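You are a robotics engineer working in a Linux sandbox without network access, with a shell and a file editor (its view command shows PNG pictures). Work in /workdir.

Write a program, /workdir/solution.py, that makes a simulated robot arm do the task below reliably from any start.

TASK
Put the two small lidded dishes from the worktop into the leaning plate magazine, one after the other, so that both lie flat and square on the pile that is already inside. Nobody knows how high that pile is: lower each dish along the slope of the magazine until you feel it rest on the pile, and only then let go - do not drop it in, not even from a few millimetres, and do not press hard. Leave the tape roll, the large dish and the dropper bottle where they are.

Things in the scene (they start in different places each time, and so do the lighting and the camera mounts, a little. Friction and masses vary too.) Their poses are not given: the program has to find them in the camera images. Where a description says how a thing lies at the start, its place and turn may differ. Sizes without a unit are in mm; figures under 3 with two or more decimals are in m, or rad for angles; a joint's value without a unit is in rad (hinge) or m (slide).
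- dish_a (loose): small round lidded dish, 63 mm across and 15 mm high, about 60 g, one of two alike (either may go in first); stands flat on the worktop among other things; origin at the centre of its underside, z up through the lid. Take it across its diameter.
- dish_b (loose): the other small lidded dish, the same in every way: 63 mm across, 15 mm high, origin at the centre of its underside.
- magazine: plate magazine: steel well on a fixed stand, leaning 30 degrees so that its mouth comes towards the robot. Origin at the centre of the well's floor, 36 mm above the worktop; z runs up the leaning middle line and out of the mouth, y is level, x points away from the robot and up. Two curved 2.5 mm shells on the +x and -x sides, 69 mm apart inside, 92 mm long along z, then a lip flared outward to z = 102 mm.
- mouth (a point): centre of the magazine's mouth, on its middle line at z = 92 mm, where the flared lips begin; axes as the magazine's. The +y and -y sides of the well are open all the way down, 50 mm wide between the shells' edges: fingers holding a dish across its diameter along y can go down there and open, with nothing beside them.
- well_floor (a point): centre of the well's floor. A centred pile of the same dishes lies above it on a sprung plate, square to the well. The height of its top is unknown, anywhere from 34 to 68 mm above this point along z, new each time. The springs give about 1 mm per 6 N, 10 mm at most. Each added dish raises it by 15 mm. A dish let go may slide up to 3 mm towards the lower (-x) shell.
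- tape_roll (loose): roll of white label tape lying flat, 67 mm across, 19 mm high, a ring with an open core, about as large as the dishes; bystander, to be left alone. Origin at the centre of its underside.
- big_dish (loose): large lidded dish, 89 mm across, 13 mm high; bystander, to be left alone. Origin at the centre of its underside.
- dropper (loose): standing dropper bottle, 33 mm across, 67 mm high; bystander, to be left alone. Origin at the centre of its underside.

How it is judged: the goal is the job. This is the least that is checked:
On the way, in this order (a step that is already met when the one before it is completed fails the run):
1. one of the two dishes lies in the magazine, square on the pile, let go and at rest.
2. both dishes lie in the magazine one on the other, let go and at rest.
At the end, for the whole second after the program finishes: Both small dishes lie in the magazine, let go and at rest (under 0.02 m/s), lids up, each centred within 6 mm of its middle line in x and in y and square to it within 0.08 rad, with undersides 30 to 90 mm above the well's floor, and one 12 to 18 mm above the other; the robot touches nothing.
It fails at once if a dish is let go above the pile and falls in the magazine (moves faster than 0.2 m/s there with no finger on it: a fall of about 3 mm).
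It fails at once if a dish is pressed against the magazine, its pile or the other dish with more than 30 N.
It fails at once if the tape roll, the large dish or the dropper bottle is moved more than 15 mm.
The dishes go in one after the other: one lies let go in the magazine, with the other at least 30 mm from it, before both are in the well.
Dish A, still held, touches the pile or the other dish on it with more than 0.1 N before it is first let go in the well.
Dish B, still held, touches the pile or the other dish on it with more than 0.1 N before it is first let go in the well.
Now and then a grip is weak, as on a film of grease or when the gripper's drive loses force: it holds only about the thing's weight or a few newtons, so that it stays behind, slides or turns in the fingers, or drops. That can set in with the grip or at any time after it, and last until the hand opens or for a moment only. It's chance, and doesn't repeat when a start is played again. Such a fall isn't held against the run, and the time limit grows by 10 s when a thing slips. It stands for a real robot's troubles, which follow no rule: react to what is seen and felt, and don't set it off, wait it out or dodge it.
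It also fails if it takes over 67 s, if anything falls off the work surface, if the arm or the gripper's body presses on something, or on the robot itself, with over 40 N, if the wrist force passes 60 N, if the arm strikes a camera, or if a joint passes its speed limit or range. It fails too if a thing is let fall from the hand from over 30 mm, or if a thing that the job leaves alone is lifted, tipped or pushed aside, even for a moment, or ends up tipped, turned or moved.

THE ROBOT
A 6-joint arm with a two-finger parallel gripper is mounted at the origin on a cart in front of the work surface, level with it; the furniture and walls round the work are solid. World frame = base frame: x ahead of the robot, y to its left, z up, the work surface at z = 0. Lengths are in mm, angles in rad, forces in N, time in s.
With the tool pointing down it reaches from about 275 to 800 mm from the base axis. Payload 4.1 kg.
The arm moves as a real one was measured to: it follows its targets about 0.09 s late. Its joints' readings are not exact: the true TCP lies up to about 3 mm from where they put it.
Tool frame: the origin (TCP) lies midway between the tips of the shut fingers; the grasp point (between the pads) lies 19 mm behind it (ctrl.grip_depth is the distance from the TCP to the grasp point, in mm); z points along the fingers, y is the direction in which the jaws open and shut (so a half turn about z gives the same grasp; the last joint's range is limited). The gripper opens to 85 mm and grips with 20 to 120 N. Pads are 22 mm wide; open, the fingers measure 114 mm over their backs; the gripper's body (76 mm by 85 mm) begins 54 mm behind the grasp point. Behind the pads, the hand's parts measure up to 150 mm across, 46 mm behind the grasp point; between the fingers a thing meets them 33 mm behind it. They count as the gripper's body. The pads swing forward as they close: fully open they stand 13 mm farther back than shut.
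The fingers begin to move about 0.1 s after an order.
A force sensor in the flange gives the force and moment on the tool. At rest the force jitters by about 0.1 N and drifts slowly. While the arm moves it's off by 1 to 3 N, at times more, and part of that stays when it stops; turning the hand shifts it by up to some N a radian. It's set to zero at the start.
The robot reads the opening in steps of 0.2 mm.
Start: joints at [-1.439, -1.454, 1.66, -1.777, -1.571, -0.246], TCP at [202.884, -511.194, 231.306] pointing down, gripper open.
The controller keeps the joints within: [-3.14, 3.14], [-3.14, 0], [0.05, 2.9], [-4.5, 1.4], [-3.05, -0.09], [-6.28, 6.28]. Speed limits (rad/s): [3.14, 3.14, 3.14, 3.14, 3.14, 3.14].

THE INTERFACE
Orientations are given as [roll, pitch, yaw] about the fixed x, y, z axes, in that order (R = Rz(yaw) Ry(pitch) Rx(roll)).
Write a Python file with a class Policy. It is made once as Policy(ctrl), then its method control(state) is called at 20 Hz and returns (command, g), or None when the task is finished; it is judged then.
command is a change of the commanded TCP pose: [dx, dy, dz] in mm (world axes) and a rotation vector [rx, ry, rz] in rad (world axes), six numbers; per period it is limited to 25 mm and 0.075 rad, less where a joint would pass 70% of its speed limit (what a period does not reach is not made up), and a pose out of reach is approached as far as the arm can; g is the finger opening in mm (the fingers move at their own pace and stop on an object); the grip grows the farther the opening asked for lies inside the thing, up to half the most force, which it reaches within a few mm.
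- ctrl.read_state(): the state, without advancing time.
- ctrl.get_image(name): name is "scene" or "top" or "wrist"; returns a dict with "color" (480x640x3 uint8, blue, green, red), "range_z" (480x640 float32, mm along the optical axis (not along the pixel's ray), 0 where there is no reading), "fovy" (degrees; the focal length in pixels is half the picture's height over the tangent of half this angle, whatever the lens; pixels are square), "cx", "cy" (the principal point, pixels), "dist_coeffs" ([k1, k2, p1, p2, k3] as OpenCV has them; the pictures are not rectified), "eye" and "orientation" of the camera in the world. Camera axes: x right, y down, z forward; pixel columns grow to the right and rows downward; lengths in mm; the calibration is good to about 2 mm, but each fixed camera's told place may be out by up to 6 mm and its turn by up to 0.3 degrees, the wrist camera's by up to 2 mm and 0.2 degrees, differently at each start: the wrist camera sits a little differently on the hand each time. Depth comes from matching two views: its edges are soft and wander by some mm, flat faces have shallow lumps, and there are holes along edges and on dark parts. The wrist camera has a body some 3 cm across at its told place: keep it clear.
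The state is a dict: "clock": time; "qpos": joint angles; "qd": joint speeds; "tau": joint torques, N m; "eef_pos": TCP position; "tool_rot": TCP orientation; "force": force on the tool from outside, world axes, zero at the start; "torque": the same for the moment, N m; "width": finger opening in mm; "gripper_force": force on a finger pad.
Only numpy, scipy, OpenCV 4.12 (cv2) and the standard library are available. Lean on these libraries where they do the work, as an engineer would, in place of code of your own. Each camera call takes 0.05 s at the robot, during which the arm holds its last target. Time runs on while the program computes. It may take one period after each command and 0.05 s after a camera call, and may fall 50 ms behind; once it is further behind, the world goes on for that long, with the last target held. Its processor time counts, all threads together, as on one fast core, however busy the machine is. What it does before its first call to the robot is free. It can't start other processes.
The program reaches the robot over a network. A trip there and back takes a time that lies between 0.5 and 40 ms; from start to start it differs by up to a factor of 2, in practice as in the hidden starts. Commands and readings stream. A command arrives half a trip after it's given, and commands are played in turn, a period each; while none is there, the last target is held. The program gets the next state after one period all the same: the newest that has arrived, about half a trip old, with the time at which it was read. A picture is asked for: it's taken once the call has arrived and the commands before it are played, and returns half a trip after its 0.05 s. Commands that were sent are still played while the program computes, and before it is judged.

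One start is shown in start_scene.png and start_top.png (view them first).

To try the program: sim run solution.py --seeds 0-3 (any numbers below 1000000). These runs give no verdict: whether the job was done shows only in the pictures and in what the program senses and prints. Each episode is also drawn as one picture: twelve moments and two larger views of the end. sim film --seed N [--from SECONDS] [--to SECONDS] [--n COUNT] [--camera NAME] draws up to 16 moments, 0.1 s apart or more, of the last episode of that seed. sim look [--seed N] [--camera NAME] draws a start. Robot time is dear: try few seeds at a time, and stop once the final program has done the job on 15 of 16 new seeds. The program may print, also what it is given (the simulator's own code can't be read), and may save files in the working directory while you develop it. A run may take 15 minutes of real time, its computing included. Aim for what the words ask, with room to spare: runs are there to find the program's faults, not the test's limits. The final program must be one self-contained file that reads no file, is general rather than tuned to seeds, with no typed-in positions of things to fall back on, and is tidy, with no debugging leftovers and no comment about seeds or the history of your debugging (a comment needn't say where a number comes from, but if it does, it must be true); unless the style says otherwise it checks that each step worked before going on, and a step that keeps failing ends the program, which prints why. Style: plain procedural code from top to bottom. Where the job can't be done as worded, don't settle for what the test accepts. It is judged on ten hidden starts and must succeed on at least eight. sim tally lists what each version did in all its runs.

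View /workdir/start_scene.png

View /workdir/start_top.png

```bash
cd /workdir; ls -la; sim --help; sim run --help; sim look --help; sim film --help; nproc; python3 -c "import cv2,scipy,matplotlib;print(1)"
```

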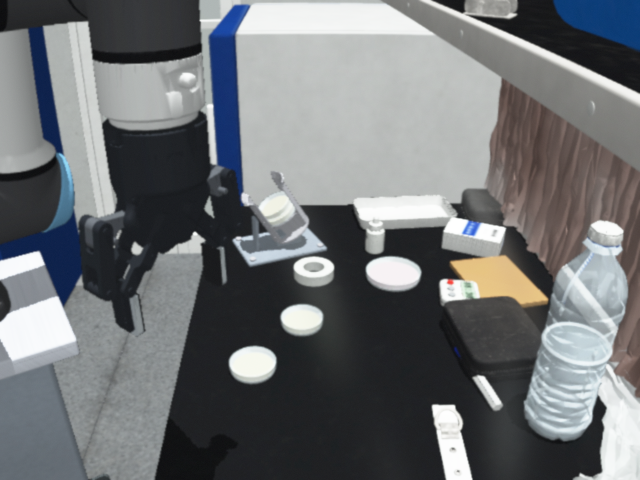

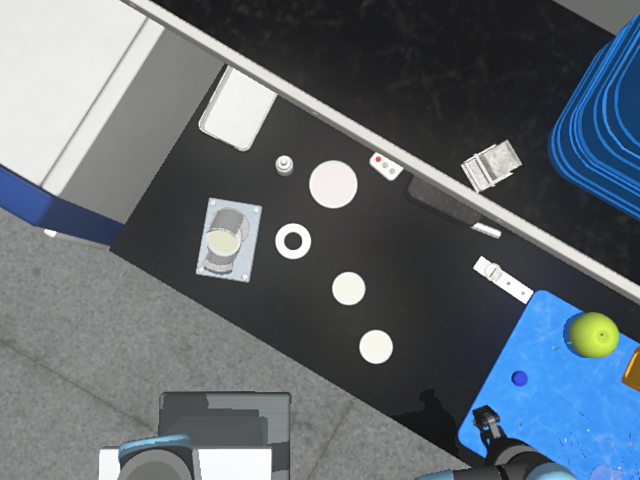

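```text
total 776
drwxr-xr-x  3 agent agent   4096 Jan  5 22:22 .
drwxr-xr-x 23 root  root    4096 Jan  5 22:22 ..
drwxr-xr-x  2 agent agent   4096 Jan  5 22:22 pics
-rw-r--r--  1 agent agent 373030 Jan  1  1970 start_scene.png
-rw-r--r--  1 agent agent 403725 Jan  1  1970 start_top.png
usage: sim [-h] {run,look,film,tally} ...

positional arguments:
  {run,look,film,tally}

options:
  -h, --help            show this help message and exit
usage: sim run [-h] [--seeds SEEDS] [--film] program

positional arguments:
  program

options:
  -h, --help     show this help message and exit
  --seeds SEEDS
  --film
usage: sim look [-h] [--seed SEED] [--camera CAMERA]

options:
  -h, --help       show this help message and exit
  --seed SEED
  --camera CAMERA
usage: sim film [-h] [--seed SEED] [--from START] [--to STOP] [--n N]
                [--camera CAMERA]

options:
  -h, --help       show this help message and exit
  --seed SEED
  --from START
  --to STOP
  --n N
  --camera CAMERA
4
Traceback (most recent call last):
  File "<string>", line 1, in <module>
    import cv2,scipy,matplotlib;print(1)
    ^^^^^^^^^^^^^^^^^^^^^^^^^^^
ModuleNotFoundError: No module named 'matplotlib'
```

```bash
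cd /workdir; mkdir -p d; cat > dump.py <<'E'
import numpy as np, pickle, time,os
class Policy:
    def __init__(s,ctrl):
        d={n:ctrl.get_image(n) for n in ("scene","top","wrist")}
        d['state']=ctrl.read_state()
        k=len(os.listdir('/workdir/d'))
        pickle.dump(d,open('/workdir/d/s_%d.pkl'%int(abs(d['top']['eye'][0]*1000)),'wb'))
        print(d['state'],ctrl.grip_depth,[a for a in dir(ctrl) if a[0]!='_'])
        for n in ("scene","top","wrist"): print(n,{k:v for k,v in d[n].items() if k not in('color','range_z')})
    def control(s,st): return None
E
sim run dump.py --seeds 0-5; ls d pics; for i in 1 2 3 4 5 6; do sim look --seed $i --camera top; done
```

```text
seed 0: ran (1.46 s)
  peaks (forces smoothed over 0.04 s; joint_speed as a share of its limit): {'wrist_N': 0.02, 'joint_speed': 0.0}
  printed:
    {'clock': 0.1583, 'qpos': array([-1.439088, -1.453476,  1.660008, -1.777296, -1.5708  , -0.246096]), 'qd': array([ 1.90536382e-03, -1.21949189e-03,  3.22710764e-05, -5.40365151e-04,
           -6.80820250e-04,  5.15585270e-04]), 'tau': array([ 6.92153802e-03, -2.79484708e+01, -2.26638270e+01, -2.51305577e+00,
            1.65809553e-04, -4.12814173e-03]), 'eef_pos': array([ 202.88965772, -511.18955466,  231.2890562 ]), 'tool_rot': array([-3.14158834e+00,  3.22476819e-05, -1.19299200e+00]), 'force': array([-0.15726125,  0.1102567 , -0.20889165]), 'torque': array([-1.52555844e-03,  2.88406682e-03, -1.60991952e-05]), 'gripper_force': 0.0, 'width': 85.34} 18.700000000000003 ['MotionError', 'get_image', 'grip_depth', 'read_state']
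    scene {'fovy': 44.48756804472905, 'cx': 324.02738784182407, 'cy': 235.44998493081735, 'dist_coeffs': array([-0.14506568,  0.        ,  0.        ,  0.        ,  0.        ]), 'eye': array([  73.1638439 , -942.95342088,  518.33610792]), 'orientation': array([-2.04733996,  0.02903699, -0.58190992])}
    top {'fovy': 36.375565671805724, 'cx': 320.9758418785897, 'cy': 236.87329953344894, 'dist_coeffs': array([0.0836637, 0.       , 0.       , 0.       , 0.       ]), 'eye': array([ 452.76709057, -218.09234928, 1406.32546015]), 'orientation': array([-3.07547746e+00, -1.54179795e-03, -1.56811118e+00])}
    wrist {'fovy': 64.2890914174079, 'cx': 315.24847337924194, 'cy': 230.71542998791193, 'dist_coeffs': array([0.00463778, 0.        , 0.        , 0.        , 0.        ]), 'eye': array([ 234.88184936, -576.93513293,  374.38779442]), 'orientation': array([ 2.84918754e+00,  1.41045367e-03, -2.76379310e+00])}
seed 1: ran (1.46 s)
  peaks (forces smoothed over 0.04 s; joint_speed as a share of its limit): {'wrist_N': 0.02, 'joint_speed': 0.0}
  printed:
    {'clock': 0.1583, 'qpos': array([-1.4391  , -1.453512,  1.659996, -1.777308, -1.570812, -0.246084]), 'qd': array([-0.0003046 ,  0.00022668,  0.00179915,  0.00132986,  0.00055766,
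            0.00037697]), 'tau': array([ 2.89837269e-03, -2.79444334e+01, -2.26678226e+01, -2.51138366e+00,
            3.20775819e-03, -1.74952513e-03]), 'eef_pos': array([ 202.88093645, -511.19744349,  231.31526302]), 'tool_rot': array([ 3.14157071e+00, -2.30214021e-05, -1.19301600e+00]), 'force': array([ 0.03196512,  0.16428286, -0.1183703 ]), 'torque': array([-0.00141046, -0.00372825,  0.00118281]), 'gripper_force': 0.0, 'width': 85.34} 18.700000000000003 ['MotionError', 'get_image', 'grip_depth', 'read_state']
    scene {'fovy': 44.48756804472905, 'cx': 324.02738784182407, 'cy': 235.44998493081735, 'dist_coeffs': array([-0.14506568,  0.        ,  0.        ,  0.        ,  0.        ]), 'eye': array([  89.33494696, -924.56858325,  521.00525151]), 'orientation': array([-2.04759831,  0.00262944, -0.5841256 ])}
    top {'fovy': 36.375565671805724, 'cx': 320.9758418785897, 'cy': 236.87329953344894, 'dist_coeffs': array([0.0836637, 0.       , 0.       , 0.       , 0.       ]), 'eye': array([ 452.54332081, -228.78294383, 1401.84170772]), 'orientation': array([-3.09996255, -0.00573408, -1.59010316])}
    wrist {'fovy': 64.2890914174079, 'cx': 315.24847337924194, 'cy': 230.71542998791193, 'dist_coeffs': array([0.00463778, 0.        , 0.        , 0.        , 0.        ]), 'eye': array([ 234.88094142, -576.93539242,  374.38784718]), 'orientation': array([ 2.84918754e+00,  1.41045367e-03, -2.76379310e+00])}
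seed 2: ran (1.46 s)
  peaks (forces smoothed over 0.04 s; joint_speed as a share of its limit): {'wrist_N': 0.02, 'joint_speed': 0.0}
  printed:
    {'clock': 0.1583, 'qpos': array([-1.439124, -1.453512,  1.659996, -1.777308, -1.570824, -0.246096]), 'qd': array([-0.00071134,  0.00206611,  0.00015446, -0.00113904, -0.00016753,
           -0.00104417]), 'tau': array([-5.38601044e-03, -2.79525324e+01, -2.26669296e+01, -2.52365636e+00,
           -8.73193100e-03,  8.16618017e-03]), 'eef_pos': array([ 202.86541525, -511.20274323,  231.31526309]), 'tool_rot': array([ 3.14155907e+00, -2.00977054e-05, -1.19302800e+00]), 'force': array([-0.21529062,  0.14119982,  0.07144768]), 'torque': array([ 0.00426296,  0.00077961, -0.00929628]), 'gripper_force': 0.0, 'width': 85.34} 18.700000000000003 ['MotionError', 'get_image', 'grip_depth', 'read_state']
    scene {'fovy': 44.48756804472905, 'cx': 324.02738784182407, 'cy': 235.44998493081735, 'dist_coeffs': array([-0.14506568,  0.        ,  0.        ,  0.        ,  0.        ]), 'eye': array([  68.49888759, -943.25339059,  526.9282728 ]), 'orientation': array([-2.05740701, -0.00411134, -0.57617107])}
    top {'fovy': 36.375565671805724, 'cx': 320.9758418785897, 'cy': 236.87329953344894, 'dist_coeffs': array([0.0836637, 0.       , 0.       , 0.       , 0.       ]), 'eye': array([ 438.81524346, -236.30750942, 1430.71067933]), 'orientation': array([-3.07810943,  0.00476543, -1.60021318])}
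    wrist {'fovy': 64.2890914174079, 'cx': 315.24847337924194, 'cy': 230.71542998791193, 'dist_coeffs': array([0.00463778, 0.        , 0.        , 0.        , 0.        ]), 'eye': array([ 234.87928773, -576.9363879 ,  374.38828167]), 'orientation': array([ 2.84918754e+00,  1.41045367e-03, -2.76379310e+00])}
seed 3: ran (1.46 s)
  peaks (forces smoothed over 0.04 s; joint_speed as a share of its limit): {'wrist_N': 0.02, 'joint_speed': 0.0}
  printed:
    {'clock': 0.1583, 'qpos': array([-1.4391  , -1.4535  ,  1.659996, -1.77732 , -1.5708  , -0.246108]), 'qd': array([-1.76412817e-04,  7.08010055e-04, -1.11221709e-03,  1.92454440e-03,
           -3.28088275e-04, -8.87428573e-06]), 'tau': array([ 5.35634130e-04, -2.79463042e+01, -2.26684308e+01, -2.51494082e+00,
           -5.93139825e-03,  6.13105080e-03]), 'eef_pos': array([ 202.8847273 , -511.20107768,  231.3100621 ]), 'tool_rot': array([ 3.14158235e+00, -2.59444485e-05, -1.19299200e+00]), 'force': array([-0.09377605,  0.22148028,  0.04498554]), 'torque': array([-0.01148306, -0.00933263, -0.00359938]), 'gripper_force': 0.0, 'width': 85.34} 18.700000000000003 ['MotionError', 'get_image', 'grip_depth', 'read_state']
    scene {'fovy': 44.48756804472905, 'cx': 324.02738784182407, 'cy': 235.44998493081735, 'dist_coeffs': array([-0.14506568,  0.        ,  0.        ,  0.        ,  0.        ]), 'eye': array([  78.05186906, -931.57725796,  531.19227768]), 'orientation': array([-2.04685836, -0.0240709 , -0.54689524])}
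    top {'fovy': 36.375565671805724, 'cx': 320.9758418785897, 'cy': 236.87329953344894, 'dist_coeffs': array([0.0836637, 0.       , 0.       , 0.       , 0.       ]), 'eye': array([ 454.06555378, -236.73363085, 1425.62758423]), 'orientation': array([-3.09227832,  0.00314385, -1.5833112 ])}
    wrist {'fovy': 64.2890914174079, 'cx': 315.24847337924194, 'cy': 230.71542998791193, 'dist_coeffs': array([0.00463778, 0.        , 0.        , 0.        , 0.        ]), 'eye': array([ 234.88097553, -576.93528322,  374.38777976]), 'orientation': array([ 2.84918754e+00,  1.41045367e-03, -2.76379310e+00])}
seed 4: ran (1.46 s)
  peaks (forces smoothed over 0.04 s; joint_speed as a share of its limit): {'wrist_N': 0.02, 'joint_speed': 0.0}
  printed:
    {'clock': 0.1583, 'qpos': array([-1.4391  , -1.453512,  1.66002 , -1.777272, -1.5708  , -0.24612 ]), 'qd': array([ 8.64600478e-05,  8.50302421e-04,  5.62146331e-04, -4.56981881e-04,
           -1.31630335e-03,  1.24497516e-03]), 'tau': array([-3.00551532e-03, -2.79417645e+01, -2.26715871e+01, -2.51390447e+00,
           -1.61431747e-02,  5.46392402e-03]), 'eef_pos': array([ 202.88178143, -511.17883847,  231.30005489]), 'tool_rot': array([-3.14158834e+00,  3.22475784e-05, -1.19298000e+00]), 'force': array([-0.18089899, -0.20407934, -0.02792492]), 'torque': array([ 0.00485803, -0.00085956, -0.00111426]), 'gripper_force': 0.0, 'width': 85.34} 18.700000000000003 ['MotionError', 'get_image', 'grip_depth', 'read_state']
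    scene {'fovy': 44.48756804472905, 'cx': 324.02738784182407, 'cy': 235.44998493081735, 'dist_coeffs': array([-0.14506568,  0.        ,  0.        ,  0.        ,  0.        ]), 'eye': array([  84.54002464, -920.76761098,  542.66018987]), 'orientation': array([-2.0829143 , -0.00346077, -0.58236299])}
    top {'fovy': 36.375565671805724, 'cx': 320.9758418785897, 'cy': 236.87329953344894, 'dist_coeffs': array([0.0836637, 0.       , 0.       , 0.       , 0.       ]), 'eye': array([ 454.73339456, -230.57621811, 1398.439447  ]), 'orientation': array([-3.07312807, -0.00630748, -1.6037253 ])}
    wrist {'fovy': 64.2890914174079, 'cx': 315.24847337924194, 'cy': 230.71542998791193, 'dist_coeffs': array([0.00463778, 0.        , 0.        , 0.        , 0.        ]), 'eye': array([ 234.88116558, -576.93528737,  374.38780734]), 'orientation': array([ 2.84918754e+00,  1.41045367e-03, -2.76379310e+00])}
seed 5: ran (1.46 s)
  peaks (forces smoothed over 0.04 s; joint_speed as a share of its limit): {'wrist_N': 0.02, 'joint_speed': 0.0}
  printed:
    {'clock': 0.1583, 'qpos': array([-1.439112, -1.453524,  1.659996, -1.777308, -1.5708  , -0.246108]), 'qd': array([-0.00022671, -0.00019743,  0.00057225,  0.00092074, -0.00033144,
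           -0.00080927]), 'tau': array([ 8.57966361e-04, -2.79394142e+01, -2.26668216e+01, -2.51468219e+00,
            2.11309486e-03, -1.36849396e-03]), 'eef_pos': array([ 202.87794682, -511.19863452,  231.32166393]), 'tool_rot': array([ 3.14157943e+00, -3.75828642e-05, -1.19300400e+00]), 'force': array([-0.17549468,  0.12461768, -0.08381162]), 'torque': array([-6.07002915e-03,  1.68020821e-05, -2.04408459e-03]), 'gripper_force': 0.0, 'width': 85.34} 18.700000000000003 ['MotionError', 'get_image', 'grip_depth', 'read_state']
    scene {'fovy': 44.48756804472905, 'cx': 324.02738784182407, 'cy': 235.44998493081735, 'dist_coeffs': array([-0.14506568,  0.        ,  0.        ,  0.        ,  0.        ]), 'eye': array([  80.06659668, -915.29364261,  519.60308359]), 'orientation': array([-2.02542771,  0.01269677, -0.6019055 ])}
    top {'fovy': 36.375565671805724, 'cx': 320.9758418785897, 'cy': 236.87329953344894, 'dist_coeffs': array([0.0836637, 0.       , 0.       , 0.       , 0.       ]), 'eye': array([ 429.15251777, -230.39168947, 1428.44764795]), 'orientation': array([-3.06722191e+00, -2.39877127e-03, -1.59066461e+00])}
    wrist {'fovy': 64.2890914174079, 'cx': 315.24847337924194, 'cy': 230.71542998791193, 'dist_coeffs': array([0.00463778, 0.        , 0.        , 0.        , 0.        ]), 'eye': array([ 234.87982419, -576.9361847 ,  374.38822019]), 'orientation': array([ 2.84918754e+00,  1.41045367e-03, -2.76379310e+00])}
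6 run
d:
s_429152.pkl
s_438815.pkl
s_452543.pkl
s_452767.pkl
s_454065.pkl
s_454733.pkl

pics:
picture: /workdir/pics/look_1.png
picture: /workdir/pics/look_2.png
picture: /workdir/pics/look_3.png
picture: /workdir/pics/look_4.png
picture: /workdir/pics/look_5.png
picture: /workdir/pics/look_6.png
```

```bash
cd /workdir; cat > lib.py <<'E'
import numpy as np, cv2, pickle, glob
from scipy.spatial.transform import Rotation as Rot
def cloud(im):
    f=240/np.tan(np.radians(im['fovy'])/2)
    K=np.array([[f,0,im['cx']],[0,f,im['cy']],[0,0,1]])
    u,v=np.meshgrid(np.arange(640.),np.arange(480.))
    n=cv2.undistortPoints(np.stack([u,v],-1).reshape(-1,1,2),K,im['dist_coeffs']).reshape(480,640,2)
    r=np.dstack([n,np.ones((480,640))])@Rot.from_euler('xyz',im['orientation']).as_matrix().T
    return im['eye']+r*im['range_z'][...,None]
def hmap(im,lo=-10,hi=140):
    P=cloud(im); h=cv2.applyColorMap(np.clip((P[...,2]-lo)/(hi-lo)*255,0,255).astype('u1'),cv2.COLORMAP_TURBO); h[im['range_z']==0]=0
    return h
E
python3 -c "
from lib import *
D=[pickle.load(open(f,'rb')) for f in sorted(glob.glob('d/s_*'))]
c=lambda a:cv2.resize(a[100:420,130:480],None,fx=1.5,fy=1.5)
rows=[np.hstack([c(d['top']['color']),c(hmap(d['top']))]) for d in D]
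cv2.imwrite('a.png',np.vstack([np.hstack(rows[i:i+2]) for i in (0,2,4)]))
d=D[0]
cv2.imwrite('b.png',np.vstack([np.hstack([d[n]['color'],hmap(d[n],-10,500 if n=='top' else 140)]) for n in ('scene','wrist','top')]))
"
```

View /workdir/a.png

View /workdir/b.png

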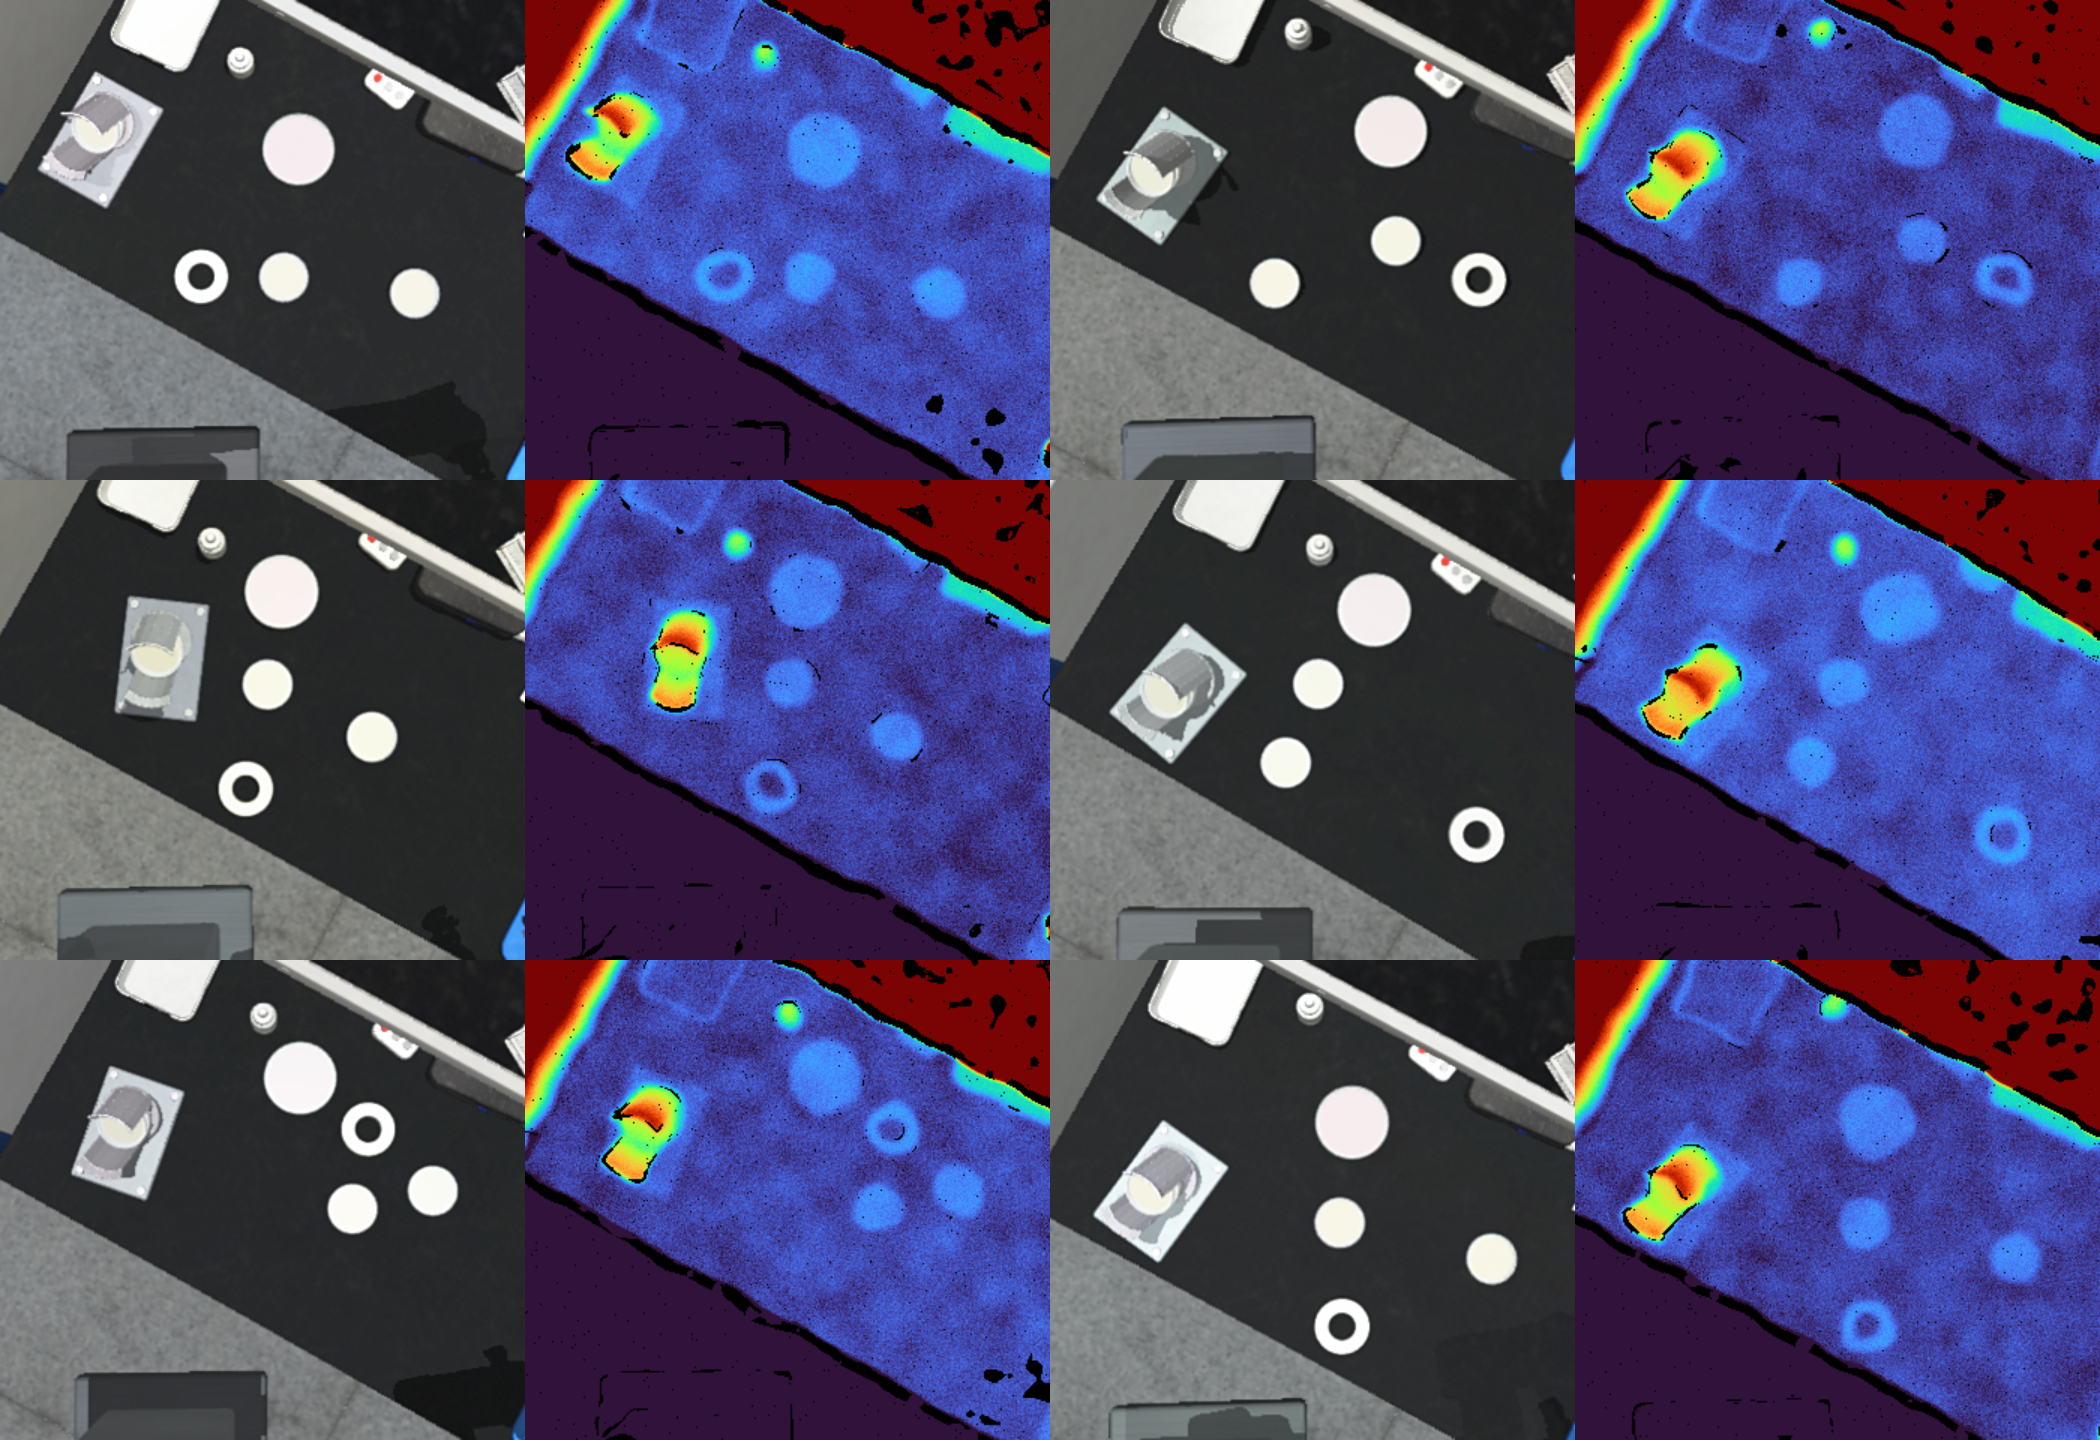

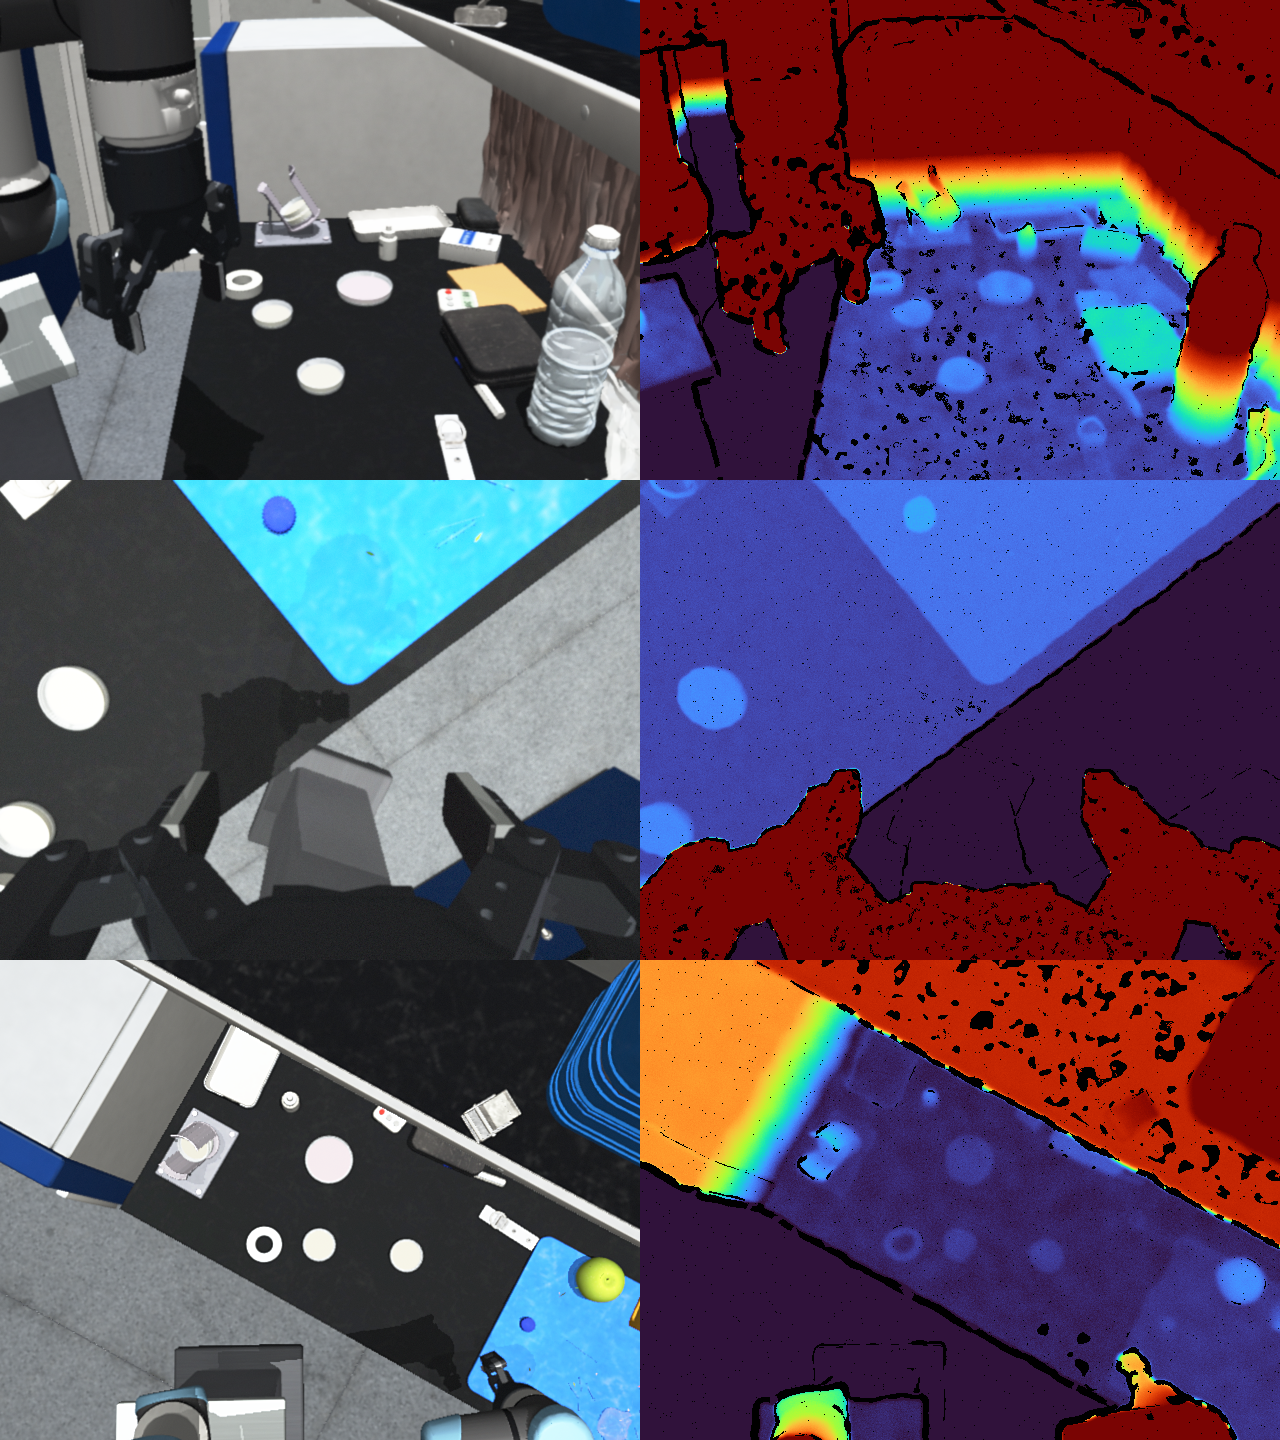

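```bash
cd /workdir; python3 -c "
from lib import *
D=[pickle.load(open(f,'rb')) for f in sorted(glob.glob('d/s_*'))]
img=np.zeros((1000,1200,3),'u1');H=np.full((500,600),-50.)
for d in D:
  for n in ('top','scene'):
    P=cloud(d[n])[d[n]['range_z']>0]
    i=((900-P[:,0])/2).astype(int);j=((400-P[:,1])/2).astype(int);k=(i>=0)&(i<500)&(j>=0)&(j<600)
    np.maximum.at(H,(i[k],j[k]),P[k,2])
img=cv2.resize(cv2.applyColorMap((np.sqrt(np.clip((H+5)/520,0,1))*255).astype('u1'),cv2.COLORMAP_TURBO),None,fx=2,fy=2)
for x in range(-100,900,100): cv2.line(img,(0,900-x),(1200,900-x),(200,200,200));cv2.putText(img,str(x),(0,898-x),0,.5,(255,255,255))
for y in range(-800,400,100): cv2.line(img,(400-y,0),(400-y,1000),(200,200,200));cv2.putText(img,str(y),(400-y,995),0,.5,(255,255,255))
cv2.imwrite('a.png',img)
d=D[0];R=Rot.from_euler('xyz',d['state']['tool_rot']);print(R.inv().apply(d['wrist']['eye']-d['state']['eef_pos']),(R.inv()*Rot.from_euler('xyz',d['wrist']['orientation'])).as_matrix())
"; for i in $(seq 7 22); do sim look --seed $i --camera top >/dev/null; done; python3 -c "
import cv2,numpy as np
I=[cv2.imread('pics/look_%d.png'%i) for i in range(7,23)];print(I[0].shape)
I=[cv2.resize(i,(640,480))[80:440,110:510] for i in I]
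cv2.imwrite('b.png',np.vstack([np.hstack(I[k:k+4]) for k in range(0,16,4)]))"
```

View /workdir/a.png

View /workdir/b.png

```text
[  72.91170929   -5.49468295 -143.06388883] [[ 7.17115294e-06 -9.57542519e-01 -2.88292083e-01]
 [ 9.99998987e-01  4.17302813e-04 -1.36116829e-03]
 [ 1.42368161e-03 -2.88291781e-01  9.57541551e-01]]
(480, 640, 3)
```

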